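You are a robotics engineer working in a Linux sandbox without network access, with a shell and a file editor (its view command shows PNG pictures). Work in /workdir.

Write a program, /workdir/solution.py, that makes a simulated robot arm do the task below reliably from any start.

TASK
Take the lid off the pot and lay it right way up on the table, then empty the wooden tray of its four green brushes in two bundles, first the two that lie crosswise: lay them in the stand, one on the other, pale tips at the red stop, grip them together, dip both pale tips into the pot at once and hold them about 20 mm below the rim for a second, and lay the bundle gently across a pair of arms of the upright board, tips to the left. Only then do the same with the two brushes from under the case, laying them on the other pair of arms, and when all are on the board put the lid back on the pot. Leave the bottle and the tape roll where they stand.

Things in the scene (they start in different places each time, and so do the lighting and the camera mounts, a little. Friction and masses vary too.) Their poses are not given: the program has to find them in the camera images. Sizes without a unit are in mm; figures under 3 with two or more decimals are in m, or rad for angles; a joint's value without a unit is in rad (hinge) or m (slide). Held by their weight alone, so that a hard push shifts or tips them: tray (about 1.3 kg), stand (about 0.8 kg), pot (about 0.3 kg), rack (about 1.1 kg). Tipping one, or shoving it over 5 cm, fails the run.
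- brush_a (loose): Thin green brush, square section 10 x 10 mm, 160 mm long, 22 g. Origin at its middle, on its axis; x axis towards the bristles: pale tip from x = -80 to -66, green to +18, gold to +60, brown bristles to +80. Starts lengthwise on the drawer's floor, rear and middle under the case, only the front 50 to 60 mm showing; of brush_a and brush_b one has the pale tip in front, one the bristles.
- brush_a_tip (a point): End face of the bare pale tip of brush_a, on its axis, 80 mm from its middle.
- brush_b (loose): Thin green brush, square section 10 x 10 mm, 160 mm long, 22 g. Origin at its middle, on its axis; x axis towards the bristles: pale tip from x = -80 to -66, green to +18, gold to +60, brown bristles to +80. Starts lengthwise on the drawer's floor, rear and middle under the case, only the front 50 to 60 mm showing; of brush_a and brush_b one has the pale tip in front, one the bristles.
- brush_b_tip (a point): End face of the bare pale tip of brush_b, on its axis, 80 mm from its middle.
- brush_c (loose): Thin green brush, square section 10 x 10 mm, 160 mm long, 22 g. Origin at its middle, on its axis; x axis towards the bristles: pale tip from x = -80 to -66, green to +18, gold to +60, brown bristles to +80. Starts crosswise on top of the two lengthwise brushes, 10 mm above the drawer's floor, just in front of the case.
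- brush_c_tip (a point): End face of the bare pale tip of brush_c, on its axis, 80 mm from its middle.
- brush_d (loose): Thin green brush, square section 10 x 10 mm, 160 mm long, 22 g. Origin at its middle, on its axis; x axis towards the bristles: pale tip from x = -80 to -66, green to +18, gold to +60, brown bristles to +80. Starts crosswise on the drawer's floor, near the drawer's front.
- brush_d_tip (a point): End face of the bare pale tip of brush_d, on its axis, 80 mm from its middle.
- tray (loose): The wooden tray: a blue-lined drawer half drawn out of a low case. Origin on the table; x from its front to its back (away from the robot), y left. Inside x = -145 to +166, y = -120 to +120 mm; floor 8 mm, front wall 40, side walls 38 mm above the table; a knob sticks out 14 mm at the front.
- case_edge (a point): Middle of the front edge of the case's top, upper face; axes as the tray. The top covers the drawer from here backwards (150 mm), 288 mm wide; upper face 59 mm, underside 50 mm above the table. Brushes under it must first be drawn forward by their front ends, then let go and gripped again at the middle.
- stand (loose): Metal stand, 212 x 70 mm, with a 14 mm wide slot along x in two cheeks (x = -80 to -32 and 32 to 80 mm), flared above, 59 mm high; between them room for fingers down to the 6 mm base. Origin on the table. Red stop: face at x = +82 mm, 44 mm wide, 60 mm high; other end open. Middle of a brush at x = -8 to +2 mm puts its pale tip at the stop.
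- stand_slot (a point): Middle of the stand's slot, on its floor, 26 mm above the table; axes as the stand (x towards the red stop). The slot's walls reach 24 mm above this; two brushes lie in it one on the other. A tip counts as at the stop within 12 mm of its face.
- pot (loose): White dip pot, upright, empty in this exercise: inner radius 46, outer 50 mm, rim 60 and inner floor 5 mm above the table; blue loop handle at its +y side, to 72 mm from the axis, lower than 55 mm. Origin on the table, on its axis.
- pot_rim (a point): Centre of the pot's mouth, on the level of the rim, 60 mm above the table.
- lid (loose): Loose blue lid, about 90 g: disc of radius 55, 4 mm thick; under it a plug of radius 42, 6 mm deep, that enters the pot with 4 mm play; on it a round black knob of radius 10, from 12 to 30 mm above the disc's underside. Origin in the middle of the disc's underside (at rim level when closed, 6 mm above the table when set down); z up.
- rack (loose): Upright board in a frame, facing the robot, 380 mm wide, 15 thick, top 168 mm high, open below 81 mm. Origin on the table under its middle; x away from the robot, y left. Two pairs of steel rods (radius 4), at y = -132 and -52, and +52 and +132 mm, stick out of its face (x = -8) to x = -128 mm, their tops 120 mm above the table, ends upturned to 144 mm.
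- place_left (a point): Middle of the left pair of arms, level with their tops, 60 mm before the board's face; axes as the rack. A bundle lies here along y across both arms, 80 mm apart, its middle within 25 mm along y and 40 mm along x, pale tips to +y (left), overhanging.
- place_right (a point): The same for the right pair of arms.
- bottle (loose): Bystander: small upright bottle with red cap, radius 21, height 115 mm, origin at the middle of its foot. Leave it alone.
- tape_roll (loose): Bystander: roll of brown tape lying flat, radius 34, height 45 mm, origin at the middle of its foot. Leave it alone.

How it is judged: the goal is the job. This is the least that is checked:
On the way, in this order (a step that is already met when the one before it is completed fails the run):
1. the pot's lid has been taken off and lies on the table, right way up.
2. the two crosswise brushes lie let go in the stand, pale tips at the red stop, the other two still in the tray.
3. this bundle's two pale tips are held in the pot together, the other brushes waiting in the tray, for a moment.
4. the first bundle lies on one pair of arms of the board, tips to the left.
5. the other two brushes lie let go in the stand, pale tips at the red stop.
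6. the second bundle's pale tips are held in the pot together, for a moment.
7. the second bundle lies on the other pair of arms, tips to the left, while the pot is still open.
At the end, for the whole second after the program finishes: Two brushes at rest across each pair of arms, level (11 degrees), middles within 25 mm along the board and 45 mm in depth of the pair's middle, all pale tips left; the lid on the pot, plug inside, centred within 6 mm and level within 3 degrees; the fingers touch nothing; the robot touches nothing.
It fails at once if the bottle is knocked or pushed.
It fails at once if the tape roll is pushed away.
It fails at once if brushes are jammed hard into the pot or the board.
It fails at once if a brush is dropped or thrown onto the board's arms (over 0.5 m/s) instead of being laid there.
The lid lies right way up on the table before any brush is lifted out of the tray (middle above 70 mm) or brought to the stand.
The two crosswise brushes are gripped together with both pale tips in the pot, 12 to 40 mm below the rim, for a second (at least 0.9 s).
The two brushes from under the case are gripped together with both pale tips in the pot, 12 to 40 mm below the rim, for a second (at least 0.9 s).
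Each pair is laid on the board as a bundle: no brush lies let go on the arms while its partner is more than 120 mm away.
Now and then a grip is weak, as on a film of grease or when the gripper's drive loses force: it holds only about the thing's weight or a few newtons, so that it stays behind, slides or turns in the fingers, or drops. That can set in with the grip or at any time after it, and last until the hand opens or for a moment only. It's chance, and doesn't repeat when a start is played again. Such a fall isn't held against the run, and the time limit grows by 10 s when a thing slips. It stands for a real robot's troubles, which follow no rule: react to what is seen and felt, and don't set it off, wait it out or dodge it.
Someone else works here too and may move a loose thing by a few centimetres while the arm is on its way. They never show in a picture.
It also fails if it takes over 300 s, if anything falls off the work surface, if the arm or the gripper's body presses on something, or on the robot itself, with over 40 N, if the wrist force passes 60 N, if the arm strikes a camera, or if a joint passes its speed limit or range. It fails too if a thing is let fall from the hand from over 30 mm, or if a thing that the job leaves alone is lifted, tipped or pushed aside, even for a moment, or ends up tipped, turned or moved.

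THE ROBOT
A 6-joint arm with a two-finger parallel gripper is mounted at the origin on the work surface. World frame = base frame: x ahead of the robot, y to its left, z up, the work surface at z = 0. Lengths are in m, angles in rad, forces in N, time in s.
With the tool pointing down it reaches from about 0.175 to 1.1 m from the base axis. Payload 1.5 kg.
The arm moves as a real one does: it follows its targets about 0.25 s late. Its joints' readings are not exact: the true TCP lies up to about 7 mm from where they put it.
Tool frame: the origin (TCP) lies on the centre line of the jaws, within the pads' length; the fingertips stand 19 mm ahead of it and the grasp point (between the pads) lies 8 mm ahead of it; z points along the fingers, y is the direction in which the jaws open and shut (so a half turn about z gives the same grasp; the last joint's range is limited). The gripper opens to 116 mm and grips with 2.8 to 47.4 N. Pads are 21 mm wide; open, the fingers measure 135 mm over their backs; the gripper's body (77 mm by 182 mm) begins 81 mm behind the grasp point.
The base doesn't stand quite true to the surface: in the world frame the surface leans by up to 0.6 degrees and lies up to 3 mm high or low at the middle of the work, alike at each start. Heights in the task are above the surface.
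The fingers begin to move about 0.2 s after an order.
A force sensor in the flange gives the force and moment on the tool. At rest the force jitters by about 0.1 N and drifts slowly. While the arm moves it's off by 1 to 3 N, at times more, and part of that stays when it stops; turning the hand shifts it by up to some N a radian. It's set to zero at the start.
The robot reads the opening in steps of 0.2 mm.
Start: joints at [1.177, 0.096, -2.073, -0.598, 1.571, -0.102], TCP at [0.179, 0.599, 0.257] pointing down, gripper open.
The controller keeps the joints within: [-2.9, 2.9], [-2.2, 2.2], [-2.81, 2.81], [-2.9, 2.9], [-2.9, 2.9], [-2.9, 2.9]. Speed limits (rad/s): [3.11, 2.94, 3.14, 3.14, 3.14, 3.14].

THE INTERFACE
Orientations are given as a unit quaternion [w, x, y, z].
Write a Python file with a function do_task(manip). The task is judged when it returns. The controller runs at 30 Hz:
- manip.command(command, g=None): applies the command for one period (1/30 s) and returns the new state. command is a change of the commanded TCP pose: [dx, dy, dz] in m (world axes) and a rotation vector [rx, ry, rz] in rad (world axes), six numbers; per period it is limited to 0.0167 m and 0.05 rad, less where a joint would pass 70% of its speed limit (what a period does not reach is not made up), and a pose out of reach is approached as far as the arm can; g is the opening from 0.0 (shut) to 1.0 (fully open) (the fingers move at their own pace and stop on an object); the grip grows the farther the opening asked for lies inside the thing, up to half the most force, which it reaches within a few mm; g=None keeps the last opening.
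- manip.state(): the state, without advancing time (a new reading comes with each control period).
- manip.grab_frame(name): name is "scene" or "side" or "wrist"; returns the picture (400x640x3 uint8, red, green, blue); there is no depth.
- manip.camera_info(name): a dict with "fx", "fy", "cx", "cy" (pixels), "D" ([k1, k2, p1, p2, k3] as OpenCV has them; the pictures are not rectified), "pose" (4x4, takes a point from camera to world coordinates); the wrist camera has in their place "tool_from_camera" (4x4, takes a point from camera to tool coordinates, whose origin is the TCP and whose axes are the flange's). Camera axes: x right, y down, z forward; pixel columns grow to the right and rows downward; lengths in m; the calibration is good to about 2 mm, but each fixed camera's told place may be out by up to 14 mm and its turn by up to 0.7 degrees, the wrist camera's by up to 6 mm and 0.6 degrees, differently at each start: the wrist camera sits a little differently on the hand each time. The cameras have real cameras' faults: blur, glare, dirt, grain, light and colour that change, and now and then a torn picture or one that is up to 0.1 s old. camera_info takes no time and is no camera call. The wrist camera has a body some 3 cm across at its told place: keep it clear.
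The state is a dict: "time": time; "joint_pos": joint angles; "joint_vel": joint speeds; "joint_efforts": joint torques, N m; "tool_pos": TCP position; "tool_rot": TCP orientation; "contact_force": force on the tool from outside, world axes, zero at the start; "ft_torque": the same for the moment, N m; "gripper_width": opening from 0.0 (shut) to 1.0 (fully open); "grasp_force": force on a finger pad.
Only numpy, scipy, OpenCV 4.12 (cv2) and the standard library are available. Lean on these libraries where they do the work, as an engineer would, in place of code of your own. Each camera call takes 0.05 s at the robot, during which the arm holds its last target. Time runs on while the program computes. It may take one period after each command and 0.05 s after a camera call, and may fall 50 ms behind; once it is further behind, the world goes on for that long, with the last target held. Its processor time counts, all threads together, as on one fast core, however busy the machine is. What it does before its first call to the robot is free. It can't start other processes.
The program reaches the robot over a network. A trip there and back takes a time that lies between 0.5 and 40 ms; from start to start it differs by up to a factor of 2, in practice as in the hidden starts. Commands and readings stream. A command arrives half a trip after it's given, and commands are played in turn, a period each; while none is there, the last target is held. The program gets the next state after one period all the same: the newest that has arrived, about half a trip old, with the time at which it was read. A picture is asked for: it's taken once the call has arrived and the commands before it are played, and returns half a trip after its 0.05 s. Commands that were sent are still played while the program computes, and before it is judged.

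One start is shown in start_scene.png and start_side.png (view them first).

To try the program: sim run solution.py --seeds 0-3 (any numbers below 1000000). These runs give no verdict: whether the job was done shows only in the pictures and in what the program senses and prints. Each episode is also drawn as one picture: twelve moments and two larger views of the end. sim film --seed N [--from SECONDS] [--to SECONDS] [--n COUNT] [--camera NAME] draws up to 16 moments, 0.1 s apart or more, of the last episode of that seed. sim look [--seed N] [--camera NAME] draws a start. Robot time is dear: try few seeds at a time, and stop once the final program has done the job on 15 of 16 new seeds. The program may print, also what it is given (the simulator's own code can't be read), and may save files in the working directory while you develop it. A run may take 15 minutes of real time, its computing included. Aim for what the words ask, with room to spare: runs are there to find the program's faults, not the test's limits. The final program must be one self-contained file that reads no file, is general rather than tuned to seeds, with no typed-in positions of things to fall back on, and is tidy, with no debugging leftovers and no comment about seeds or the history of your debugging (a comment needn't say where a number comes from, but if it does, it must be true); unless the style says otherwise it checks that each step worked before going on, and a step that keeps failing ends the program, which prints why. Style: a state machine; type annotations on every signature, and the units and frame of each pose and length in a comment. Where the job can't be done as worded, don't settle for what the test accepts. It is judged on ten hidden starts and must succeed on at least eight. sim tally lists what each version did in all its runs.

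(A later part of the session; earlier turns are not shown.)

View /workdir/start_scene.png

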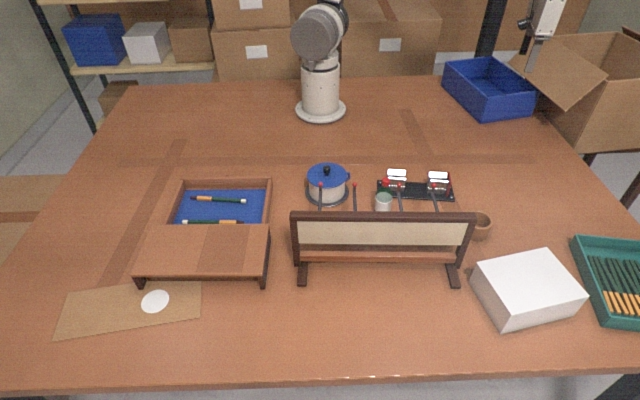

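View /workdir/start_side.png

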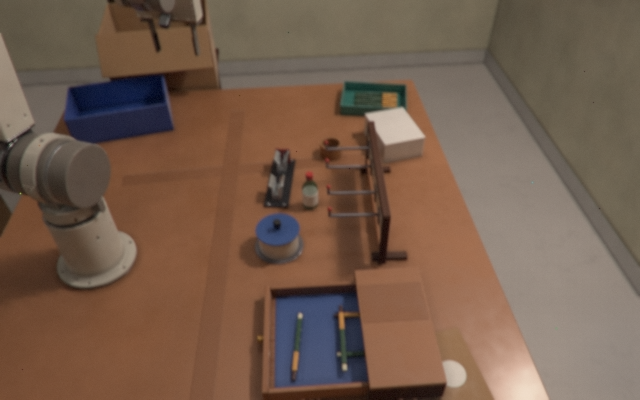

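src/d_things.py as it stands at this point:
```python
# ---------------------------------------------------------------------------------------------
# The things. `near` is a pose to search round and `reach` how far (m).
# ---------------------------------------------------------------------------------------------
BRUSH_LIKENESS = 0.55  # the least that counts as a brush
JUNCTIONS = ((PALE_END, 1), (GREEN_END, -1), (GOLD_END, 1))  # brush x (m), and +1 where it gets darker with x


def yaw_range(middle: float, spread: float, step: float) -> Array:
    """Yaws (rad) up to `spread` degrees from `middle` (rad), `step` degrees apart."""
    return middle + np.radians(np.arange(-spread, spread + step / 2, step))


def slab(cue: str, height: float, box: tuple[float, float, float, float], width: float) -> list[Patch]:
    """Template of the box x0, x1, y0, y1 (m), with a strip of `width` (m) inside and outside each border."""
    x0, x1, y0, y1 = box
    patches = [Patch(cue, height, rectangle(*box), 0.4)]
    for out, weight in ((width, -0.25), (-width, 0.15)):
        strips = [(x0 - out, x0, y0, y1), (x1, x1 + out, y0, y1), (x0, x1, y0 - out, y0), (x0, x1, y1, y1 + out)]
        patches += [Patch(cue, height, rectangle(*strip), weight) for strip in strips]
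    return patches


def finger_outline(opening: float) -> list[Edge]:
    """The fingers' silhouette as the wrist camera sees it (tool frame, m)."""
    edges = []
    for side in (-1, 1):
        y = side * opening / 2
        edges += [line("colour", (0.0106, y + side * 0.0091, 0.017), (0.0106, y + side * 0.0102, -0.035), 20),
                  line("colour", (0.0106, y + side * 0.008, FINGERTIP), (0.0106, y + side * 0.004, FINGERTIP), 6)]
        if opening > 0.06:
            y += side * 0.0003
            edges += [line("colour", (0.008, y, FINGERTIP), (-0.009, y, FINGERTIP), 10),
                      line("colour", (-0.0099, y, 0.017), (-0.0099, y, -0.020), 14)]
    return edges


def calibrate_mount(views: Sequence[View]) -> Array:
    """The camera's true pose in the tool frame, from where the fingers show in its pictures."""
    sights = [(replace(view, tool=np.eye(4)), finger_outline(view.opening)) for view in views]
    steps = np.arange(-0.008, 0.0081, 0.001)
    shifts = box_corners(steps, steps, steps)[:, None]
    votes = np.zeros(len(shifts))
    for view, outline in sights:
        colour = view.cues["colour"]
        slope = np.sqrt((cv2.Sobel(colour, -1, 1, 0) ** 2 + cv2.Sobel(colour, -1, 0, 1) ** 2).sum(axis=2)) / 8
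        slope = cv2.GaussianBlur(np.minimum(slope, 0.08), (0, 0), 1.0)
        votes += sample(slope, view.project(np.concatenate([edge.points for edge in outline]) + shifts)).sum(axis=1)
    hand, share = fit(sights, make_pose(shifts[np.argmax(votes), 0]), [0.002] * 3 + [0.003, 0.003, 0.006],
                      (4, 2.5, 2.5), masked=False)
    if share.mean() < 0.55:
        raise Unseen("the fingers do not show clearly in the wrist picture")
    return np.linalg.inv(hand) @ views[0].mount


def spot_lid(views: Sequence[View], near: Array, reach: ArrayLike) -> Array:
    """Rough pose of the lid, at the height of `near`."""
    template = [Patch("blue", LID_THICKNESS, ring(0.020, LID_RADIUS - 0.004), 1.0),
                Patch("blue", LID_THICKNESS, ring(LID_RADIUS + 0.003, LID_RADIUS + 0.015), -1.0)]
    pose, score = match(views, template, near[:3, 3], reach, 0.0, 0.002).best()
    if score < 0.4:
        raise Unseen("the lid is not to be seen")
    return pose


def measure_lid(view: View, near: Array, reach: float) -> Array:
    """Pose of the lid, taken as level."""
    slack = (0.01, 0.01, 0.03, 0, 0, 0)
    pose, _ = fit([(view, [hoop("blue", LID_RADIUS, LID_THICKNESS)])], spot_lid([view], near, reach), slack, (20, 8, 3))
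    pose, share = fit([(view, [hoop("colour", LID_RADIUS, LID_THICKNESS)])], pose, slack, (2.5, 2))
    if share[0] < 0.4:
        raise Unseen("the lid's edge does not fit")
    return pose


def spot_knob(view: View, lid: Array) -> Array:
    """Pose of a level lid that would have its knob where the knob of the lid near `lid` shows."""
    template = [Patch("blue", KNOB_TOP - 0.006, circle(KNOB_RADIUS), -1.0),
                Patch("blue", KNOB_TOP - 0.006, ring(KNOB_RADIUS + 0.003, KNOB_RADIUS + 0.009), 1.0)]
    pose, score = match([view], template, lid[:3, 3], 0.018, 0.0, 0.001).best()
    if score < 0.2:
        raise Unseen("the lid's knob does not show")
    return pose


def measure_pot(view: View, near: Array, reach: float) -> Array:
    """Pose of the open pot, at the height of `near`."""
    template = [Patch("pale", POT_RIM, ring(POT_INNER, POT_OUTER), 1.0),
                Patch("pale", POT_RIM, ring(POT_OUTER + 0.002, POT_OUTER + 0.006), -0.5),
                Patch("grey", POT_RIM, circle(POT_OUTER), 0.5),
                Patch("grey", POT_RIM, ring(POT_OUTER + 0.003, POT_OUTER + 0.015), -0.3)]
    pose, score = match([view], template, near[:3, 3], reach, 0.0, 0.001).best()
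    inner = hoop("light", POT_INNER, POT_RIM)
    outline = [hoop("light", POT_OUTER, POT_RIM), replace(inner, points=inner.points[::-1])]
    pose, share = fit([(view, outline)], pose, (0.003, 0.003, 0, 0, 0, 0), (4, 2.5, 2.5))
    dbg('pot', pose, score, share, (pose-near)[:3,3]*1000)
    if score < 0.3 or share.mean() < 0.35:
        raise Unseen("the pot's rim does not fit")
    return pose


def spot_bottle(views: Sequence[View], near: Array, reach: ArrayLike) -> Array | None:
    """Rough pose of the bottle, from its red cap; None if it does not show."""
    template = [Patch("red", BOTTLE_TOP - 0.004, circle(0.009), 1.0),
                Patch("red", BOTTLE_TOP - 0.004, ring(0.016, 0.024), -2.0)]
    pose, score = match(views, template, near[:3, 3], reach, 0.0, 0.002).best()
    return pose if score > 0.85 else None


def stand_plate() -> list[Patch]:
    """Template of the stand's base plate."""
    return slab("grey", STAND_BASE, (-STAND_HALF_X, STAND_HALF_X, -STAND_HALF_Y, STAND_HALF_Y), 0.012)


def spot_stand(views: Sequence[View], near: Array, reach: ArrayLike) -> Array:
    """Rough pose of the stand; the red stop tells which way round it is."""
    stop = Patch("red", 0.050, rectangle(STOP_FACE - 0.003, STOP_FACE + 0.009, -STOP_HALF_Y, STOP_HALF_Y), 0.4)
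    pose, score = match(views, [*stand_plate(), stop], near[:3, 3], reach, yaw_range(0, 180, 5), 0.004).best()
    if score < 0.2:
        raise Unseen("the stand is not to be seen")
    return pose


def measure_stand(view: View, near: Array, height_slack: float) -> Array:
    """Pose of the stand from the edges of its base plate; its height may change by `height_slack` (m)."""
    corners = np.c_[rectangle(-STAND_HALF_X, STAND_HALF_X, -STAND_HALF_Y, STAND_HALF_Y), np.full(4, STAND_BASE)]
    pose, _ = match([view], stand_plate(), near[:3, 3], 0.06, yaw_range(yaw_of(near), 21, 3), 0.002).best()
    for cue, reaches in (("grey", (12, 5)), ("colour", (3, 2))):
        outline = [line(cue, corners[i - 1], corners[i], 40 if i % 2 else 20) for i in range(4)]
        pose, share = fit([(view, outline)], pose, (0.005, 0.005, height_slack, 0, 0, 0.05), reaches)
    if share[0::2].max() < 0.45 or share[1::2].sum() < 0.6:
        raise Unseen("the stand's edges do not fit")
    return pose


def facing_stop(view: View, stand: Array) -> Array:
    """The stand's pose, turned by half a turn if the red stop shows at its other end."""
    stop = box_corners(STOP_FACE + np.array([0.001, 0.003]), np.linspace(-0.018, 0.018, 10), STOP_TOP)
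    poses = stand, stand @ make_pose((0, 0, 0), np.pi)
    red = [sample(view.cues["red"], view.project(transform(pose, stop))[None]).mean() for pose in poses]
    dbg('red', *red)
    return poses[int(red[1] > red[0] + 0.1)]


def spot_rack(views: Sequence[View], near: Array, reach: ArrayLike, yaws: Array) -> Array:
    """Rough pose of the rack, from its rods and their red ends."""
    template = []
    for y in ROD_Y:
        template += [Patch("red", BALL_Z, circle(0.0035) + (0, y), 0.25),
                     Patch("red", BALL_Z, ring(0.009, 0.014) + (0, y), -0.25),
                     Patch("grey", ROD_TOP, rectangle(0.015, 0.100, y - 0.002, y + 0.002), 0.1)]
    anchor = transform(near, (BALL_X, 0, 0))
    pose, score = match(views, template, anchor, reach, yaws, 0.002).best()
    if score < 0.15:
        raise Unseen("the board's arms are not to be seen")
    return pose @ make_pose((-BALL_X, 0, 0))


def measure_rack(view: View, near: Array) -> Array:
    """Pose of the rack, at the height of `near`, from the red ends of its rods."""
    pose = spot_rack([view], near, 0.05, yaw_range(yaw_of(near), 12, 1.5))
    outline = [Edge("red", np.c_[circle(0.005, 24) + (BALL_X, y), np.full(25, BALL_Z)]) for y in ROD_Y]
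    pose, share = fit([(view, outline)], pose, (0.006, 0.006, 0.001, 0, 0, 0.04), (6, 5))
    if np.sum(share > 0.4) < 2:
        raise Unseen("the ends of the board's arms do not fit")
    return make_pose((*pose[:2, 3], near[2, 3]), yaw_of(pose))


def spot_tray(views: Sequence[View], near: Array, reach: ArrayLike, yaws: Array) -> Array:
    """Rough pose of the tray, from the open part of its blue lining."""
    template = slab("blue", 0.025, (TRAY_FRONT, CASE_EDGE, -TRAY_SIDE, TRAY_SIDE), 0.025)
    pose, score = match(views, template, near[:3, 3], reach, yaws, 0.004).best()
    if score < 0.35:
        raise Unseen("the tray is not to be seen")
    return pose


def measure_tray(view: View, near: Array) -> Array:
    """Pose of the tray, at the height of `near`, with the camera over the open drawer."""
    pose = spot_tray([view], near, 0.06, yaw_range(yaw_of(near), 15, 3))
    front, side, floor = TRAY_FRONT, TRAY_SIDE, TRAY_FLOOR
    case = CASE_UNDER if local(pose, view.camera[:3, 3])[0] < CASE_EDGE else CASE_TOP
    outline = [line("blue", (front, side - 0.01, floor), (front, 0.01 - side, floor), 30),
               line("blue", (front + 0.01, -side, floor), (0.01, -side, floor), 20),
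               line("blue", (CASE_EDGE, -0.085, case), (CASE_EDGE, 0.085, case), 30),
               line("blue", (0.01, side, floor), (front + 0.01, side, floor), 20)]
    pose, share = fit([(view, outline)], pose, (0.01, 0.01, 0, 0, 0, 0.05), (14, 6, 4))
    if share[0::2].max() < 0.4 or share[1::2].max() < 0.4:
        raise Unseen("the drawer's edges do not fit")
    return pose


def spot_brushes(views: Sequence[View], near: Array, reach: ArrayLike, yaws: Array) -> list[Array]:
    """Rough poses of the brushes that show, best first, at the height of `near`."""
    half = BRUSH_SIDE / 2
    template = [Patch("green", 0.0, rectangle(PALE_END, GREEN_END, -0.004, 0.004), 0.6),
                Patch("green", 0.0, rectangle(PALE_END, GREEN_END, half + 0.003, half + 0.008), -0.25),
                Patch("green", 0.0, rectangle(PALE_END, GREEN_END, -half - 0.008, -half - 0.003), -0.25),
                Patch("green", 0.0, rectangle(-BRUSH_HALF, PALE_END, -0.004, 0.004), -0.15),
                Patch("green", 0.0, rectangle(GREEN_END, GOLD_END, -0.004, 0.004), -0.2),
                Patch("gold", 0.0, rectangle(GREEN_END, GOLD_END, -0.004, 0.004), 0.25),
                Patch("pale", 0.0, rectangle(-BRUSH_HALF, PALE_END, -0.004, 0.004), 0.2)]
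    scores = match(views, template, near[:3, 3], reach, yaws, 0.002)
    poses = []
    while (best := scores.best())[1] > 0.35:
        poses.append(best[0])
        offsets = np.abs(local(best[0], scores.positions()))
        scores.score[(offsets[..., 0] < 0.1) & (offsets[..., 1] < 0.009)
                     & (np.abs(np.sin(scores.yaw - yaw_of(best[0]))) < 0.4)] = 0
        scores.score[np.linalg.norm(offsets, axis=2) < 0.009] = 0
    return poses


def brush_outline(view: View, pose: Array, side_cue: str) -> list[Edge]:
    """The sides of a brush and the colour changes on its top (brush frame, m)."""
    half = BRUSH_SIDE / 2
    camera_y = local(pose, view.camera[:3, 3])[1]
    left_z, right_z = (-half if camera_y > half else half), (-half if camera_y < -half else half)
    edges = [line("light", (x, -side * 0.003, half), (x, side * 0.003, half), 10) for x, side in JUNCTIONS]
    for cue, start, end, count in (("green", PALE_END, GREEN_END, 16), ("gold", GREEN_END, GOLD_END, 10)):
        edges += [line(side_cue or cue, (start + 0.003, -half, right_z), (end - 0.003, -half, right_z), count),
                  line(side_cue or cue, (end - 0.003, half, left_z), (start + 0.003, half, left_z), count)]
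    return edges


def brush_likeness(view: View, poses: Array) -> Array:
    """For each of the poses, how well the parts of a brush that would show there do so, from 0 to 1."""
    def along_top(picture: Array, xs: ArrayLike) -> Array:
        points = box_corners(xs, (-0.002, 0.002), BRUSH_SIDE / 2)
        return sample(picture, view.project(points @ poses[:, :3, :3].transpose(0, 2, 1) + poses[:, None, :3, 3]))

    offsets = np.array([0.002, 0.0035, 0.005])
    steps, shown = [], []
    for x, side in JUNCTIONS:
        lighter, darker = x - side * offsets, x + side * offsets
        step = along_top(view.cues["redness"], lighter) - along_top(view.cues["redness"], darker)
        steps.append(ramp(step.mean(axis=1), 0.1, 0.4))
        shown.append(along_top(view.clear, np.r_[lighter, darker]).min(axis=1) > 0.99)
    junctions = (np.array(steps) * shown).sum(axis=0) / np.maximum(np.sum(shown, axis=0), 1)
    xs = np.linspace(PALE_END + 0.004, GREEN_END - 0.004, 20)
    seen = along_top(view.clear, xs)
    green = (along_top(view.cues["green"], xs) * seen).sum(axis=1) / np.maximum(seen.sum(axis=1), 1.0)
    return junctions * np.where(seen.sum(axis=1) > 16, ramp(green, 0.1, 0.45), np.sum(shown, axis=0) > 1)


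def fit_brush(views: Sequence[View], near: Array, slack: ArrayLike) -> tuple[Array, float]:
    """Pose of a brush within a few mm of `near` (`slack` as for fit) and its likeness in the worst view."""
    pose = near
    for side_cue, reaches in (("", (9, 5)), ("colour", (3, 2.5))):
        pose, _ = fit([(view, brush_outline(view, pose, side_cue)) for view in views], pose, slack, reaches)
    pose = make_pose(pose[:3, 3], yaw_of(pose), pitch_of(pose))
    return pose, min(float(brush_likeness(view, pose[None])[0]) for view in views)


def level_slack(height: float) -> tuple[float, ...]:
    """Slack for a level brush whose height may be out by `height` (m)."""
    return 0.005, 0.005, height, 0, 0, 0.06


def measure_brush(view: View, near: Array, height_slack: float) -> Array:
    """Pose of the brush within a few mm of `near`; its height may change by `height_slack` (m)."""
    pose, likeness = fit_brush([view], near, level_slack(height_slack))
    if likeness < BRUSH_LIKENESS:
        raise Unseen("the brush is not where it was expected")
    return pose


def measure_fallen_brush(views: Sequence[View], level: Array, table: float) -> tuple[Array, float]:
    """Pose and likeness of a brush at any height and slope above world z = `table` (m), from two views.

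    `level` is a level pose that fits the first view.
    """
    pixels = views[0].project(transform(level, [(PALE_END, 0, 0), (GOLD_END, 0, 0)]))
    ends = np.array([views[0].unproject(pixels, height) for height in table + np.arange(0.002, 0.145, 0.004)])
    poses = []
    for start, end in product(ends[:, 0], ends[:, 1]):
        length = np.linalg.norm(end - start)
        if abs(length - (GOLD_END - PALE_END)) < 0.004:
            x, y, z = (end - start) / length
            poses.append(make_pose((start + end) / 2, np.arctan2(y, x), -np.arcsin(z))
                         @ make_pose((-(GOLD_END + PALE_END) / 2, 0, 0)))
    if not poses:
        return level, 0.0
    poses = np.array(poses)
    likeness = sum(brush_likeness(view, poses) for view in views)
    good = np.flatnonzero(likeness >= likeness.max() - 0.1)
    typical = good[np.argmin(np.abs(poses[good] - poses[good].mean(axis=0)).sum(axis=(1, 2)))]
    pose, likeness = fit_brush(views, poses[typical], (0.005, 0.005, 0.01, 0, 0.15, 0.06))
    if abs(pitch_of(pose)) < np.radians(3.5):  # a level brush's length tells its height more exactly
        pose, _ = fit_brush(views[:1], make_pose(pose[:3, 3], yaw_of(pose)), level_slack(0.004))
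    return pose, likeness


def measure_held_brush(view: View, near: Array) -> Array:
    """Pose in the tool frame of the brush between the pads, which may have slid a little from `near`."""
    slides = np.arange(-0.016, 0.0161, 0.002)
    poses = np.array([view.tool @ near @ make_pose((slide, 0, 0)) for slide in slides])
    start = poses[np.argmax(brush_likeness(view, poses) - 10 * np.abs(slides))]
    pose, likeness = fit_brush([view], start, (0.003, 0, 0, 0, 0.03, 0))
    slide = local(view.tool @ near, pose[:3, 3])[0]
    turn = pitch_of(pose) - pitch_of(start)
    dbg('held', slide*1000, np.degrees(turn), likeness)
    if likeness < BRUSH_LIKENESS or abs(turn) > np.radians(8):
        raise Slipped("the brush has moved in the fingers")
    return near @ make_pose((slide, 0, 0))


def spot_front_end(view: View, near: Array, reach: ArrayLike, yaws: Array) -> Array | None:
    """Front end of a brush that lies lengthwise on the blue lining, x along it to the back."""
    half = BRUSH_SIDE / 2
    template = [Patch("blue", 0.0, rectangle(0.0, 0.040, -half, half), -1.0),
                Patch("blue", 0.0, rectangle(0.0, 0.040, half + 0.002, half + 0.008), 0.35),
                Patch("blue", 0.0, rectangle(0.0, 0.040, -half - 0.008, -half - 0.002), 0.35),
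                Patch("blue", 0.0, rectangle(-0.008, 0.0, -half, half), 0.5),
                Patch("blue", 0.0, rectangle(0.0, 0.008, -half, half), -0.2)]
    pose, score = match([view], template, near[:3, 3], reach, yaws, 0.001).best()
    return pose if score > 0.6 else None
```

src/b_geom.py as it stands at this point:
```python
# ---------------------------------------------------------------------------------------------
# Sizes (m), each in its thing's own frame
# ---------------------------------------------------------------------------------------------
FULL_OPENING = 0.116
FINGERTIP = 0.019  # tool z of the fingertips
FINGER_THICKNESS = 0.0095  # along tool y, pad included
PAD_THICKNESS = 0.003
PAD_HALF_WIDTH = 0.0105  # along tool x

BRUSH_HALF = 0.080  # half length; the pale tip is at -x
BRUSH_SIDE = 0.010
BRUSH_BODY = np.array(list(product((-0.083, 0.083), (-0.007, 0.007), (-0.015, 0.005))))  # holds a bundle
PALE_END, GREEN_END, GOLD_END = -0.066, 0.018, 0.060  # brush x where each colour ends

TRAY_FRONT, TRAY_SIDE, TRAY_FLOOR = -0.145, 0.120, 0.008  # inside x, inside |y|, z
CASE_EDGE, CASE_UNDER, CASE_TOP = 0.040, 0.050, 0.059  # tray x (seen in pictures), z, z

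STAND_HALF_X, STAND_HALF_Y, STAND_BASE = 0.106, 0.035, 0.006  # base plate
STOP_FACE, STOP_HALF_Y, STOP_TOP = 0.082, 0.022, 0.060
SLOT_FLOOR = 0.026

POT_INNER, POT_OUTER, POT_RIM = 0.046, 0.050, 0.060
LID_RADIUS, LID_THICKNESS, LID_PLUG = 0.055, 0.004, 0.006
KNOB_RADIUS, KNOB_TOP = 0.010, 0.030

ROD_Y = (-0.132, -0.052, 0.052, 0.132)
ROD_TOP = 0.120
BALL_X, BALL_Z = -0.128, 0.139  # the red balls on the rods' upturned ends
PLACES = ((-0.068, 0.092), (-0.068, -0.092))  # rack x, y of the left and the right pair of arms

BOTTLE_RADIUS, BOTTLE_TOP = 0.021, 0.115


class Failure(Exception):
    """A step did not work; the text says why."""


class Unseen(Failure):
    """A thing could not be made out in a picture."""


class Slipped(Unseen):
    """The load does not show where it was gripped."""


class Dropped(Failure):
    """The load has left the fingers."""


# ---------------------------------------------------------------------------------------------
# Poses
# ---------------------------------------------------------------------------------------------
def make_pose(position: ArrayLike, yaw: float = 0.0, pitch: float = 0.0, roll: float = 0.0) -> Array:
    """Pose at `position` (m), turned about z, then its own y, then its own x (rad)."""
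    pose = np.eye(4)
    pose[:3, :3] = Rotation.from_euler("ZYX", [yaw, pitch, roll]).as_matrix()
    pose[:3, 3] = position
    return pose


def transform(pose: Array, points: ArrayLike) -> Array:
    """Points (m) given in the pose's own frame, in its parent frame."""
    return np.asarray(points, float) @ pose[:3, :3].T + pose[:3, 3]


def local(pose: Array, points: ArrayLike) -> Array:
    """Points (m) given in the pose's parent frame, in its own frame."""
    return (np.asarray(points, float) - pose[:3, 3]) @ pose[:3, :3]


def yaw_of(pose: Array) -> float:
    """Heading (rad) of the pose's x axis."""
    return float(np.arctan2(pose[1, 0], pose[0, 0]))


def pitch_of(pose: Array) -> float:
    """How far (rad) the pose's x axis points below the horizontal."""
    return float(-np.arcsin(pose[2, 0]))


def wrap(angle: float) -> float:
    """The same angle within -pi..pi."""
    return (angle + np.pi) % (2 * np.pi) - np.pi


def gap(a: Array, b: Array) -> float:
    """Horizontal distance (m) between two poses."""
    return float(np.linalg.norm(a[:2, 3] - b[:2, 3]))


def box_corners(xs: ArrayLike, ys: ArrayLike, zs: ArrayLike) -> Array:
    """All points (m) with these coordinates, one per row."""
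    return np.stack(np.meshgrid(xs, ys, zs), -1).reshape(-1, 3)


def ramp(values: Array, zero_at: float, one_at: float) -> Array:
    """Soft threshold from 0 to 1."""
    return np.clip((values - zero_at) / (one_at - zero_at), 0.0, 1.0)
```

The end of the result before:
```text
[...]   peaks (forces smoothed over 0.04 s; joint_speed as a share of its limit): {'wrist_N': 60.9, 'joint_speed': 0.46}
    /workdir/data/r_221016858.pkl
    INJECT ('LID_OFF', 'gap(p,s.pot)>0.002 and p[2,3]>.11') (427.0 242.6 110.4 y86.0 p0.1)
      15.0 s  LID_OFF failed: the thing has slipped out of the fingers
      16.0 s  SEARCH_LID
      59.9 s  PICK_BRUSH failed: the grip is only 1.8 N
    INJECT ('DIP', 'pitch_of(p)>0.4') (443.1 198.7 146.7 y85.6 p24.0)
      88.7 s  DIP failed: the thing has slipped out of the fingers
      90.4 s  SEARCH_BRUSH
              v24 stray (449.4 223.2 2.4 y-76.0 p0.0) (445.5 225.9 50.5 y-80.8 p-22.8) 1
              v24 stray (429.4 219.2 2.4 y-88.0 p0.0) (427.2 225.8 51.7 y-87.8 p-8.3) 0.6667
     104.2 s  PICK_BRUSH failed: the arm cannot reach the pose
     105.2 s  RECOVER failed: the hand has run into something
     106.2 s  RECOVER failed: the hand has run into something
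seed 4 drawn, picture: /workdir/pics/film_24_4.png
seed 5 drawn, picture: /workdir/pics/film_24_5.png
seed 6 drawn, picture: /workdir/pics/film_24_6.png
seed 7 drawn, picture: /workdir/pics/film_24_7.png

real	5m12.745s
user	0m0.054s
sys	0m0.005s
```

```bash
cd /workdir && python3 -c "
exec(open('dev/ld.py').read())
np.set_printoptions(precision=1,suppress=True,linewidth=220)
V5,L5=load(16890);V6,L6=load(16740);V7,L7=load(16858);V4,L4=load(17147)
show([V5[39],V5[41],V6[17],V6[19],V7[23],V7[25],V4[25],V4[31]])
for L,a,b in ((L5,166,172.1),(L6,73,78.1),(L6,132.8,134),(L7,98,107)):
  m=(L[:,0]>a)&(L[:,0]<b)
  print(np.c_[L[m][:,0],L[m][:,1:7]*1000,L[m][:,7:12]][::8])
"; grep -E "v(41|19|25|35) (brush|take)" logs3.txt
```

View /workdir/pics/t.png

```text
[[166.  430.2  10.3 125.9 432.7   9.3 125.3   2.8  -4.5   0.4  26.    0. ]
 [166.3 433.7  10.1 126.4 433.    9.2 109.7   3.1  -4.3   0.8  26.    0. ]
 [166.6 435.   10.1 110.3 433.    9.2  84.    3.1  -4.1   0.6  26.    0. ]
 [166.8 436.4  10.1  89.6 433.    9.2  82.3   3.5  -4.7   0.8  26.    0. ]
 [167.1 434.2  10.   84.7 433.    9.2  82.3   3.4  -4.3   1.   26.    0. ]
 [167.4 433.6  10.   83.7 433.    9.2  81.9   3.3  -4.3   1.   26.    0. ]
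 [167.6 433.3  10.   82.8 433.    9.2  80.9   3.1  -4.3   1.1  26.    0. ]
 [167.9 433.2  10.   81.7 433.    9.2  79.8   3.   -4.2   1.1  26.    0. ]
 [168.2 433.2  10.   80.6 433.    9.2  78.7   3.3  -4.4   1.2  26.    0. ]
 [168.4 433.2  10.   79.6 433.    9.2  77.7   3.2  -4.4   1.   26.    0. ]
 [168.7 433.2   9.6  78.5 433.    9.2  76.6   3.4  -4.7   1.3  26.    0. ]
 [169.  433.2   9.5  77.4 433.    9.2  75.5   3.1  -4.7   1.1  26.    0. ]
 [169.2 433.2   9.5  76.4 433.    9.2  74.5   2.8  -4.5   1.1  26.    0. ]
 [169.5 433.2   9.5  75.3 433.    9.2  73.4   3.   -4.4   1.   26.    0. ]
 [169.8 433.2   9.5  74.2 433.    9.2  72.3   3.3  -4.4   1.   26.    0. ]
 [170.  433.2   9.5  73.2 433.    9.2  71.3   3.4  -4.3   0.9  26.    0. ]
 [170.3 433.2   9.5  72.2 433.    9.2  70.2   3.3  -4.5   1.9  26.    0.3]
 [170.6 433.5   9.4  71.4 433.    9.2  71.5   2.9  -4.1   6.   26.    2.3]
 [170.8 433.6   9.5  71.7 433.    9.2  74.4   3.7  -3.8   3.2  26.    1. ]
 [171.1 433.2   9.5  74.2 433.    9.2  74.4   3.4  -4.3   0.6  26.    0. ]
 [171.4 433.2   9.5  75.1 433.    9.2  74.4   3.2  -4.5   1.   26.    0. ]
 [171.6 433.2   9.5  75.2 433.    9.2  74.4   3.4  -4.4   0.7  11.4   0. ]
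 [171.9 433.2   9.5  75.2 433.    9.2  74.4   3.5  -4.7   0.7   8.    0. ]]
[[ 73.1 491.  141.6  76.1 490.7 141.1  75.1   2.   -0.6   1.   26.    0. ]
 [ 73.3 491.1 141.6  75.9 491.1 140.3  66.7   1.8  -0.6   1.   26.    0. ]
 [ 73.6 491.1 141.6  64.6 491.1 140.3  37.7   1.8  -0.6   1.4  26.    0. ]
 [ 73.9 487.2 140.9  38.6 491.1 140.3  32.1   2.   -0.4   0.8  26.    0. ]
 [ 74.2 489.9 141.2  33.6 491.1 140.3  32.1   1.6  -0.8   1.   26.    0. ]
 [ 74.4 491.  141.4  33.3 491.1 140.3  31.7   1.2  -0.8   0.7  26.    0. ]
 [ 74.7 491.1 141.4  32.5 491.1 140.3  30.6   1.4  -0.9   0.7  26.    0. ]
 [ 75.  491.1 141.2  31.4 491.1 140.3  29.6   1.9  -0.9   0.7  26.    0. ]
 [ 75.2 491.3 140.7  30.4 491.1 140.3  28.5   1.8  -1.    0.6  26.    0. ]
 [ 75.5 491.3 140.7  29.3 491.1 140.3  27.4   1.4  -1.2   0.7  26.    0. ]
 [ 75.8 491.3 140.7  28.2 491.1 140.3  26.4   1.6  -0.9   0.4  26.    0. ]
 [ 76.  491.3 140.7  27.2 491.1 140.3  25.3   1.6  -0.8   0.5  26.    0. ]
 [ 76.3 491.3 140.7  26.1 491.1 140.3  24.2   1.9  -0.8   0.5  26.    0. ]
 [ 76.5 491.6 140.7  25.3 491.1 140.3  23.2   0.7  -1.2   3.3  26.    1.5]
 [ 76.8 492.1 140.7  25.1 491.1 140.3  28.1   0.   -1.1   6.8  26.    3.2]
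 [ 77.1 492.  140.7  27.1 491.1 140.3  28.1   2.   -0.7   0.7  26.    0. ]
 [ 77.3 492.7 140.8  29.2 491.1 140.3  28.1   1.7  -1.2   0.6  26.    0. ]
 [ 77.6 492.7 140.8  29.5 491.1 140.3  28.1   1.6  -1.    0.3  21.7   0. ]
 [ 77.9 492.8 140.8  29.7 491.1 140.3  28.1   1.2  -1.2   3.5   8.2   5.3]]
[[132.8 512.3 125.4  70.3 511.7 124.6  68.3  -0.8   0.2   0.4  26.    0. ]
 [133.3 511.8 125.3  69.1 511.7 124.2  64.9  -0.7   0.4   0.2  26.    0. ]
 [133.6 512.3 125.4  63.2 511.7 124.2  37.   -0.5   0.    0.7  26.    0. ]]
[[ 98.  502.  177.9 240.8 479.2 186.9 229.9  -0.8   1.    0.   90.    0. ]
 [ 98.3 478.8 188.2 229.4 427.9 208.2 207.   -0.3   0.4  -0.   70.5   0. ]
 [ 98.6 439.5 205.8 209.5 427.9 208.2 161.1  -0.3   1.5   0.6  35.7   0. ]
 [ 98.8 433.3 209.1 167.8 427.9 208.2 124.4   0.3   1.   -0.7  26.    0. ]
 [ 99.1 429.9 208.3 133.  427.9 208.2 124.4  -0.5   0.3  -0.3  26.    0. ]
 [ 99.4 429.1 208.8 127.5 427.9 208.2 124.4  -0.7   1.   -0.3  26.    0. ]
 [ 99.9 428.1 208.7 125.3 428.1 207.2 124.6  -0.9   1.1  -0.1  26.    0. ]
 [100.2 428.2 208.5 124.8 428.2 206.7 109.   -0.5   1.3  -0.2  26.    0. ]
 [100.4 428.3 208.4 108.8 428.2 206.7  83.3  -1.1   1.4   0.1  26.    0. ]
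 [100.7 427.3 208.   87.  428.2 206.7  81.6  -1.7   2.6   3.9  26.    2.1]
 [101.  430.1 208.6  85.1 428.2 206.7  81.6  -4.5  -0.   16.2  26.    6.9]
 [101.2 430.7 208.3  84.9 428.2 206.7  81.6  -4.8  -0.3  17.9  26.    7.6]
 [101.5 430.8 208.3  84.9 428.2 206.7  81.6  -4.8  -0.2  18.   26.    7.6]
 [101.8 430.8 208.3  84.9 429.9 207.7  83.7  -4.7  -0.3  17.9  26.    7.6]
 [102.  431.  207.8  84.5 428.2 206.7  81.6  -5.   -1.   24.9  26.   10.4]
 [102.3 431.1 207.2  84.1 428.2 206.7  81.6  -4.8  -1.1  29.1  26.   12.3]
 [102.6 431.1 207.1  84.  428.2 206.7  81.6  -4.6  -1.4  29.7  26.   12.5]
 [102.8 431.1 207.1  84.  428.2 206.7  81.6  -4.8  -1.7  30.   26.   12.6]
 [103.1 431.1 207.1  84.  430.8 207.1  83.7  -4.6  -1.5  30.   26.   12.6]
 [103.4 431.1 207.1  84.  428.2 206.7  81.6  -4.7  -1.4  30.   26.   12.6]
 [103.6 431.1 207.1  83.7 428.2 206.7  81.6  -4.8  -1.7  34.7  26.   14.5]
 [103.9 431.  207.   83.6 428.2 206.7  81.6  -5.1  -2.   35.1  26.   14.7]
 [104.2 431.  207.   83.6 428.2 206.7  81.6  -5.3  -2.   35.2  26.   14.7]
 [104.4 431.  207.   83.6 431.  207.   83.6  -5.   -2.   35.2  26.   14.7]
 [104.7 431.  207.   83.6 431.  207.   83.6  -7.1  -4.7  36.1  31.9  14.8]
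 [105.  430.8 206.8  83.4 431.  207.  111.1  -6.2  -4.   40.2  31.9  16.8]
 [105.2 419.6 203.9  98.4 431.  207.   77.4  -0.2   1.4   0.   32.1   0. ]
 [105.5 424.7 204.8  85.4 431.  207.   77.4 -10.4  -6.2  49.7  32.9  20.4]
 [105.8 433.3 206.8  81.2 431.  207.   78.7  -5.   -5.2  54.6  38.   23.1]
 [106.  431.5 206.6  82.  431.  207.  124.6   1.9   1.8  25.9  38.2  11.9]
 [106.3 425.3 205.6  93.2 431.  207.   74.   -0.3   0.6   1.1  38.2   0. ]
 [106.6 427.1 206.3  73.6 431.  207.   74.   -1.8  -2.   39.4  43.9  20.5]]
              v19 take [-0.   1.   0.1] w 0.009878 F 23.7 room 19
              v41 brush (433.4 5.3 55.8 y-85.4 p-15.0) (-2.7755575615628914e-17, True, 0.026)
              v19 brush (492.1 141.5 5.2 y-128.7 p5.7) (-2.7755575615628914e-17, False, 0.026)
              v35 brush (516.8 148.6 -1.7 y-101.9 p0.0) (0.024999999999999953, False, 0.026)
              v19 take [0.  0.7 0.1] w 0.009878 F 23.7 room 19
              v25 brush (427.1 224.3 51.9 y-86.2 p-8.3) (0.019999999999999962, False, 0.026)
```

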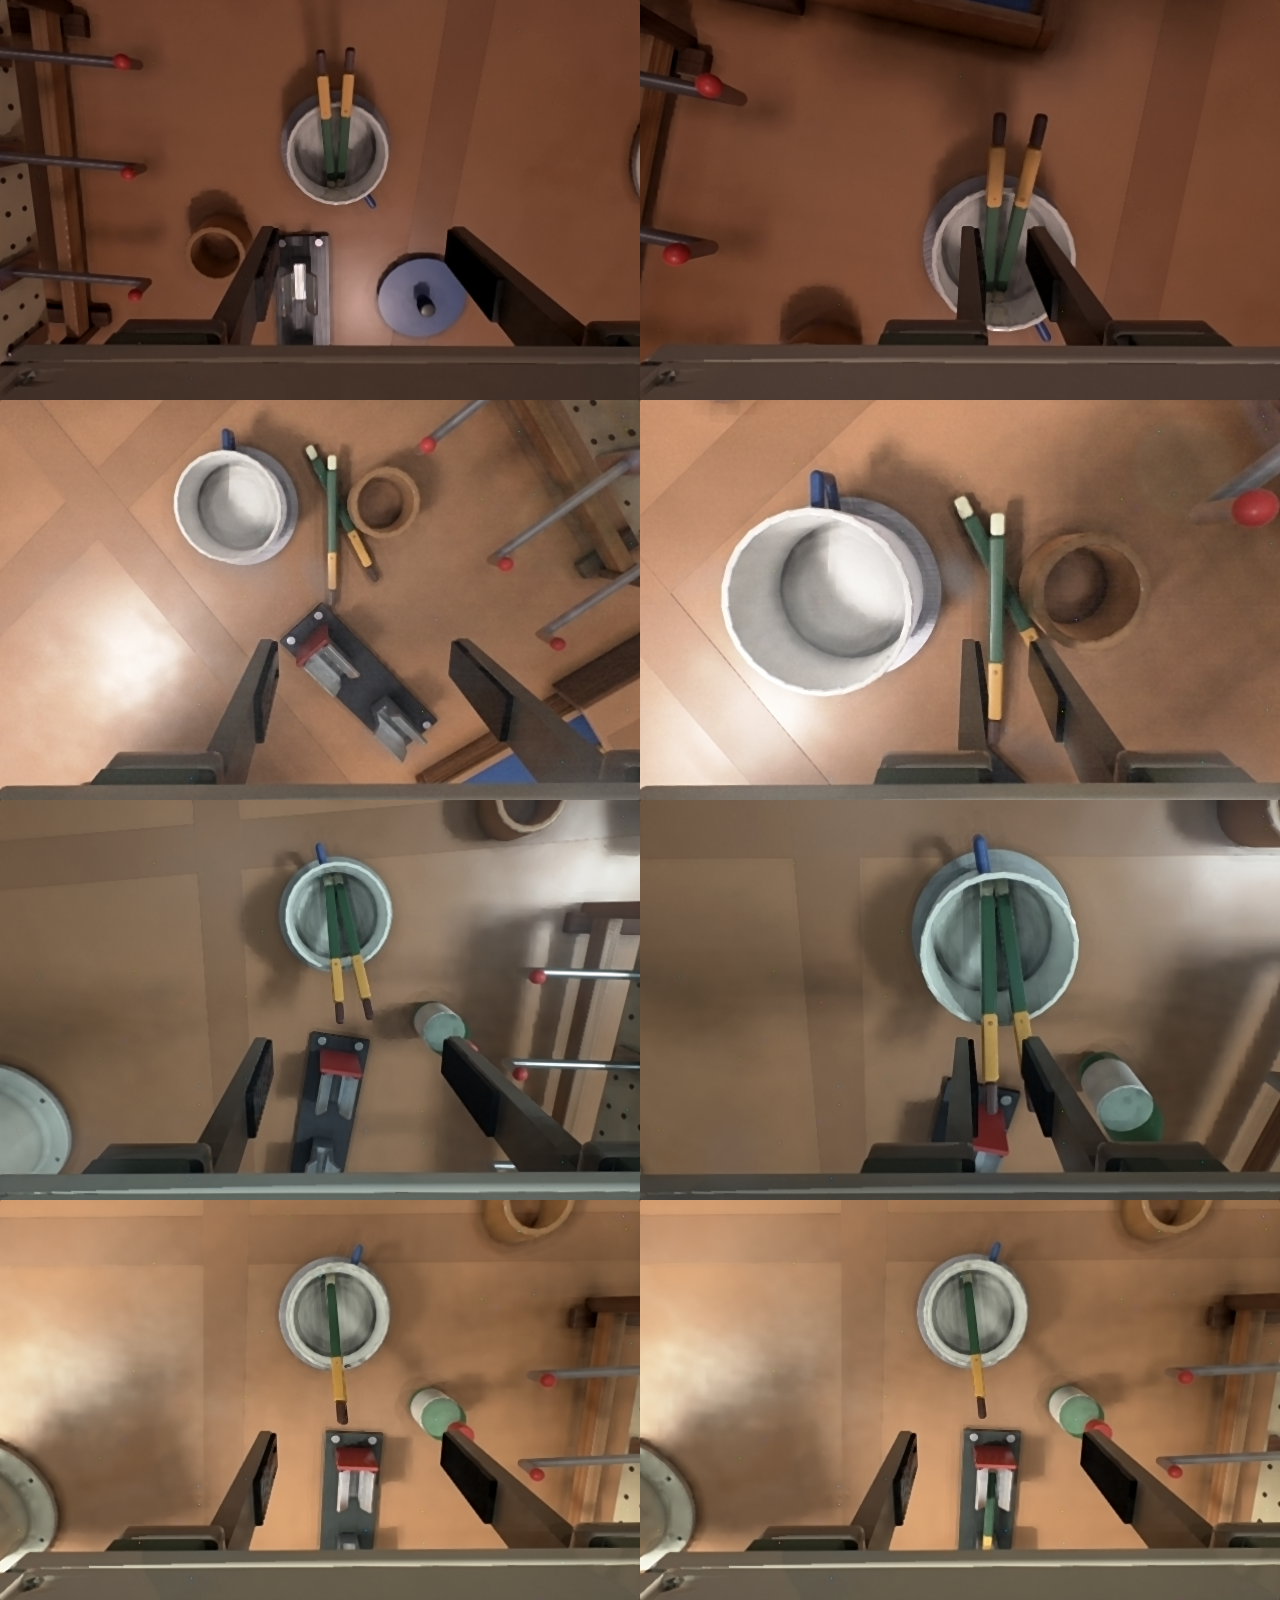

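```bash
cd /workdir && python3 - <<'EOF'
s=open('src/d_things.py').read()
a=s.index("    poses = np.array(poses)\n    likeness = sum(");b=s.index("    if abs(pitch_of(pose)) < np.radians(3.5)")
s=s[:a]+'''    poses = np.array(poses)
    contrast = sum(junction_steps(view, poses)[0].clip(max=0.8).sum(axis=0) for view in views)
    pose, likeness = fit_brush(views, poses[np.argmax(contrast)], (0.005, 0.005, 0.003, 0, 0.04, 0.06), (5, 4))
'''+s[b:]
s=s.replace("table + np.arange(0.002, 0.145, 0.004)","table + np.arange(0.004, 0.150, 0.002)")
s=s.replace("[(PALE_END, 0, 0), (GOLD_END, 0, 0)]))","[(GREEN_END, 0, half), (GOLD_END, 0, half)]))") if False else s
s=s.replace('''    pixels = views[0].project(transform(level, [(PALE_END, 0, 0), (GOLD_END, 0, 0)]))
''','''    half = BRUSH_SIDE / 2
    pixels = views[0].project(transform(level, [(PALE_END, 0, half), (GOLD_END, 0, half)]))
''').replace("make_pose((-(GOLD_END + PALE_END) / 2, 0, 0)))","make_pose((-(GOLD_END + PALE_END) / 2, 0, -half)))")
a=s.index("def brush_likeness(");b=s.index("def level_slack(")
s=s[:a]+'''def along_brush(view: View, picture: Array, poses: Array, xs: ArrayLike) -> Array:
    """A picture's values at brush x = `xs` (m) on the top of a brush, one row for each of the poses."""
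    points = box_corners(xs, (-0.002, 0.002), BRUSH_SIDE / 2)
    return sample(picture, view.project(points @ poses[:, :3, :3].transpose(0, 2, 1) + poses[:, None, :3, 3]))


def junction_steps(view: View, poses: Array) -> tuple[Array, Array]:
    """Contrast at each colour change (rows) of a brush at each of the poses (columns), and whether it shows."""
    offsets = np.array([0.0015, 0.003, 0.005])
    steps, shown = [], []
    for x, side in JUNCTIONS:
        xs = x - side * offsets, x + side * offsets
        lighter, darker = (along_brush(view, view.cues["redness"], poses, part).mean(axis=1) for part in xs)
        steps.append(lighter - darker)
        shown.append(along_brush(view, view.clear, poses, np.concatenate(xs)).min(axis=1) > 0.99)
    return np.array(steps) * shown, np.array(shown)


def brush_likeness(view: View, poses: Array) -> Array:
    """For each of the poses, how well the parts of a brush that would show there do so, from 0 to 1."""
    steps, shown = junction_steps(view, poses)
    junctions = ramp(steps, 0.1, 0.4).sum(axis=0) / np.maximum(shown.sum(axis=0), 1)
    xs = np.linspace(PALE_END + 0.004, GREEN_END - 0.004, 20)
    seen = along_brush(view, view.clear, poses, xs)
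    green = (along_brush(view, view.cues["green"], poses, xs) * seen).sum(axis=1) / np.maximum(seen.sum(axis=1), 1.0)
    return junctions * np.where(seen.mean(axis=1) > 0.4, ramp(green, 0.1, 0.45), shown.sum(axis=0) > 1)


def fit_brush(views: Sequence[View], near: Array, slack: ArrayLike,
              first_reaches: Sequence[float] = (9, 5)) -> tuple[Array, float]:
    """Pose of a brush within a few mm of `near`, and its likeness in the worst view; see fit for the rest."""
    pose = near
    for side_cue, reaches in (("", first_reaches), ("colour", (3, 2.5))):
        pose, _ = fit([(view, brush_outline(view, pose, side_cue)) for view in views], pose, slack, reaches)
    pose = make_pose(pose[:3, 3], yaw_of(pose), pitch_of(pose))
    return pose, min(float(brush_likeness(view, pose[None])[0]) for view in views)


'''+s[b:]
s=s.replace('''def stand_plate(''','''def spot_tape(views: Sequence[View], near: Array, reach: ArrayLike) -> Array | None:
    """Rough pose of the tape roll, from its light top round its dark hollow; None if it does not show."""
    template = [Patch("gold", TAPE_TOP, ring(TAPE_RADIUS - 0.007, TAPE_RADIUS - 0.001), 1.0),
                Patch("gold", TAPE_TOP, ring(0.014, TAPE_RADIUS - 0.011), -0.6),
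                Patch("gold", TAPE_TOP, ring(TAPE_RADIUS + 0.003, TAPE_RADIUS + 0.008), -0.4)]
    pose, score = match(views, template, near[:3, 3], reach, 0.0, 0.002).best()
    return pose if score > 0.2 else None


def stand_plate(''')
open('src/d_things.py','w').write(s)
s=open('src/b_geom.py').read().replace("BOTTLE_RADIUS, BOTTLE_TOP = 0.021, 0.115\n","BOTTLE_RADIUS, BOTTLE_TOP = 0.021, 0.115\nTAPE_RADIUS, TAPE_TOP = 0.034, 0.045\n");open('src/b_geom.py','w').write(s)
EOF
cat > dev/t_stray.py <<'EOF'
exec(open('dev/ld.py').read())
V5,L5=load(16890);V6,L6=load(16740);V7,L7=load(16858);V4,L4=load(17147)
for V,k in ((V5,39),(V5,43),(V6,17),(V7,23),(V4,25),(V4,31),(V4,10)):
    v=V[k];print('--',k)
    c=v.camera.copy();c[2,3]=.01
    for st in spot_brushes([v],c,.1,yaw_range(0,180,4)):
        lv=fit_brush([v],st,level_slack(.02))[0]
        print(f(lv),*['%s %.2f'%(f(p),q) for p,q in (measure_fallen_brush([v]+[V[k+j] for j in js],lv,-.006) for js in ((1,),(2,),(1,2)))])
_m=Scores.best
for n in range(-1,-14,-1):
    V,L=load(n)
    def best(self):
        r=_m(self); s=self.score.copy(); s[np.linalg.norm(self.positions()-r[0][:3,3],axis=2)<.04]=0; print(f(r[0]),round(r[1],2),round(float(s.max()),2)); return r
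    Scores.best=best
    spot_tape(V[:3],make_pose(WORK_CENTRE),WORK_REACH)
EOF
python3 dev/t_stray.py
```

```text
-- 39
(414.9 5.0 35.7 y-92.1 p0.0) (415.2 3.1 39.4 y-93.4 p16.5) 0.56 (415.0 5.0 36.2 y-92.2 p0.0) 0.82 (416.2 4.1 56.8 y-90.2 p-13.9) 0.78
(431.3 6.8 29.8 y-83.5 p0.0) (430.8 6.0 55.0 y-81.7 p-15.0) 0.91 (431.9 4.3 43.4 y-85.8 p-5.4) 1.00 (431.7 4.3 42.4 y-85.6 p-4.4) 0.61
-- 43
(415.8 5.2 35.9 y-91.5 p0.0) (416.0 3.4 38.2 y-92.6 p15.9) 0.55 (415.8 5.2 36.2 y-91.5 p0.0) 0.83 (417.1 4.3 58.7 y-89.2 p-15.0) 0.67
(431.6 6.9 29.6 y-83.9 p0.0) (431.0 6.1 54.4 y-81.9 p-14.8) 0.91 (432.2 4.4 44.2 y-85.9 p-5.5) 0.99 (431.7 4.4 44.2 y-83.9 p-5.2) 0.76
-- 17
(513.2 149.3 -1.9 y-100.2 p0.0) (513.2 149.3 -1.8 y-100.2 p0.0) 1.00 (513.2 149.3 -1.8 y-100.2 p0.0) 1.00 (513.2 149.3 -1.8 y-100.2 p0.0) 1.00
(491.2 142.3 0.9 y-127.5 p0.0) (491.7 142.3 5.2 y-127.9 p5.6) 0.98 (491.1 142.5 6.7 y-127.2 p4.9) 1.00 (491.3 142.5 6.2 y-127.3 p4.8) 0.97
-- 23
(446.7 222.4 36.6 y-77.5 p0.0) (445.5 226.0 50.8 y-80.8 p-22.9) 1.00 (444.4 226.0 50.8 y-77.8 p-20.0) 1.00 (445.3 226.0 51.0 y-80.4 p-22.6) 1.00
(427.9 220.8 36.2 y-86.5 p0.0) (427.2 223.9 48.3 y-87.6 p-21.1) 1.00 (426.9 225.1 54.3 y-87.7 p-23.4) 1.00 (427.0 224.6 53.3 y-87.7 p-23.6) 1.00
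-- 25
(428.1 223.0 38.5 y-83.9 p0.0) (427.2 226.8 53.8 y-84.1 p-22.6) 1.00 (426.9 227.9 64.0 y-83.3 p-26.6) 0.67 (427.2 227.5 60.8 y-83.4 p-25.9) 0.51
-- 31
(429.0 223.5 32.9 y-81.6 p0.0) (427.9 226.4 46.9 y-83.3 p-20.7) 1.00 (427.8 227.0 54.3 y-81.8 p-23.7) 0.67 (428.5 227.2 52.4 y-82.7 p-23.7) 0.67
-- 10
(510.4 -61.3 5.0 y-136.1 p0.0) (510.8 -60.8 5.6 y-136.3 p-5.3) 1.00 (510.5 -61.4 5.8 y-136.2 p-3.7) 1.00 (510.4 -61.3 5.1 y-136.1 p0.0) 1.00
(546.0 140.0 0.0 y0.0 p-0.0) 0.36 0.27
(608.0 358.0 0.0 y0.0 p-0.0) 0.58 0.18
(550.0 138.0 0.0 y0.0 p-0.0) 0.45 0.22
(610.0 348.0 0.0 y0.0 p-0.0) 0.38 0.29
(550.0 138.0 0.0 y0.0 p-0.0) 0.45 0.22
(608.0 358.0 0.0 y0.0 p-0.0) 0.58 0.18
(610.0 348.0 0.0 y0.0 p-0.0) 0.38 0.29
(546.0 140.0 0.0 y0.0 p-0.0) 0.36 0.27
(614.0 368.0 0.0 y0.0 p-0.0) 0.41 0.25
(612.0 366.0 0.0 y0.0 p-0.0) 0.44 0.23
(608.0 358.0 0.0 y0.0 p-0.0) 0.58 0.18
(546.0 140.0 0.0 y0.0 p-0.0) 0.36 0.27
(530.0 146.0 0.0 y0.0 p-0.0) 0.38 0.23
```

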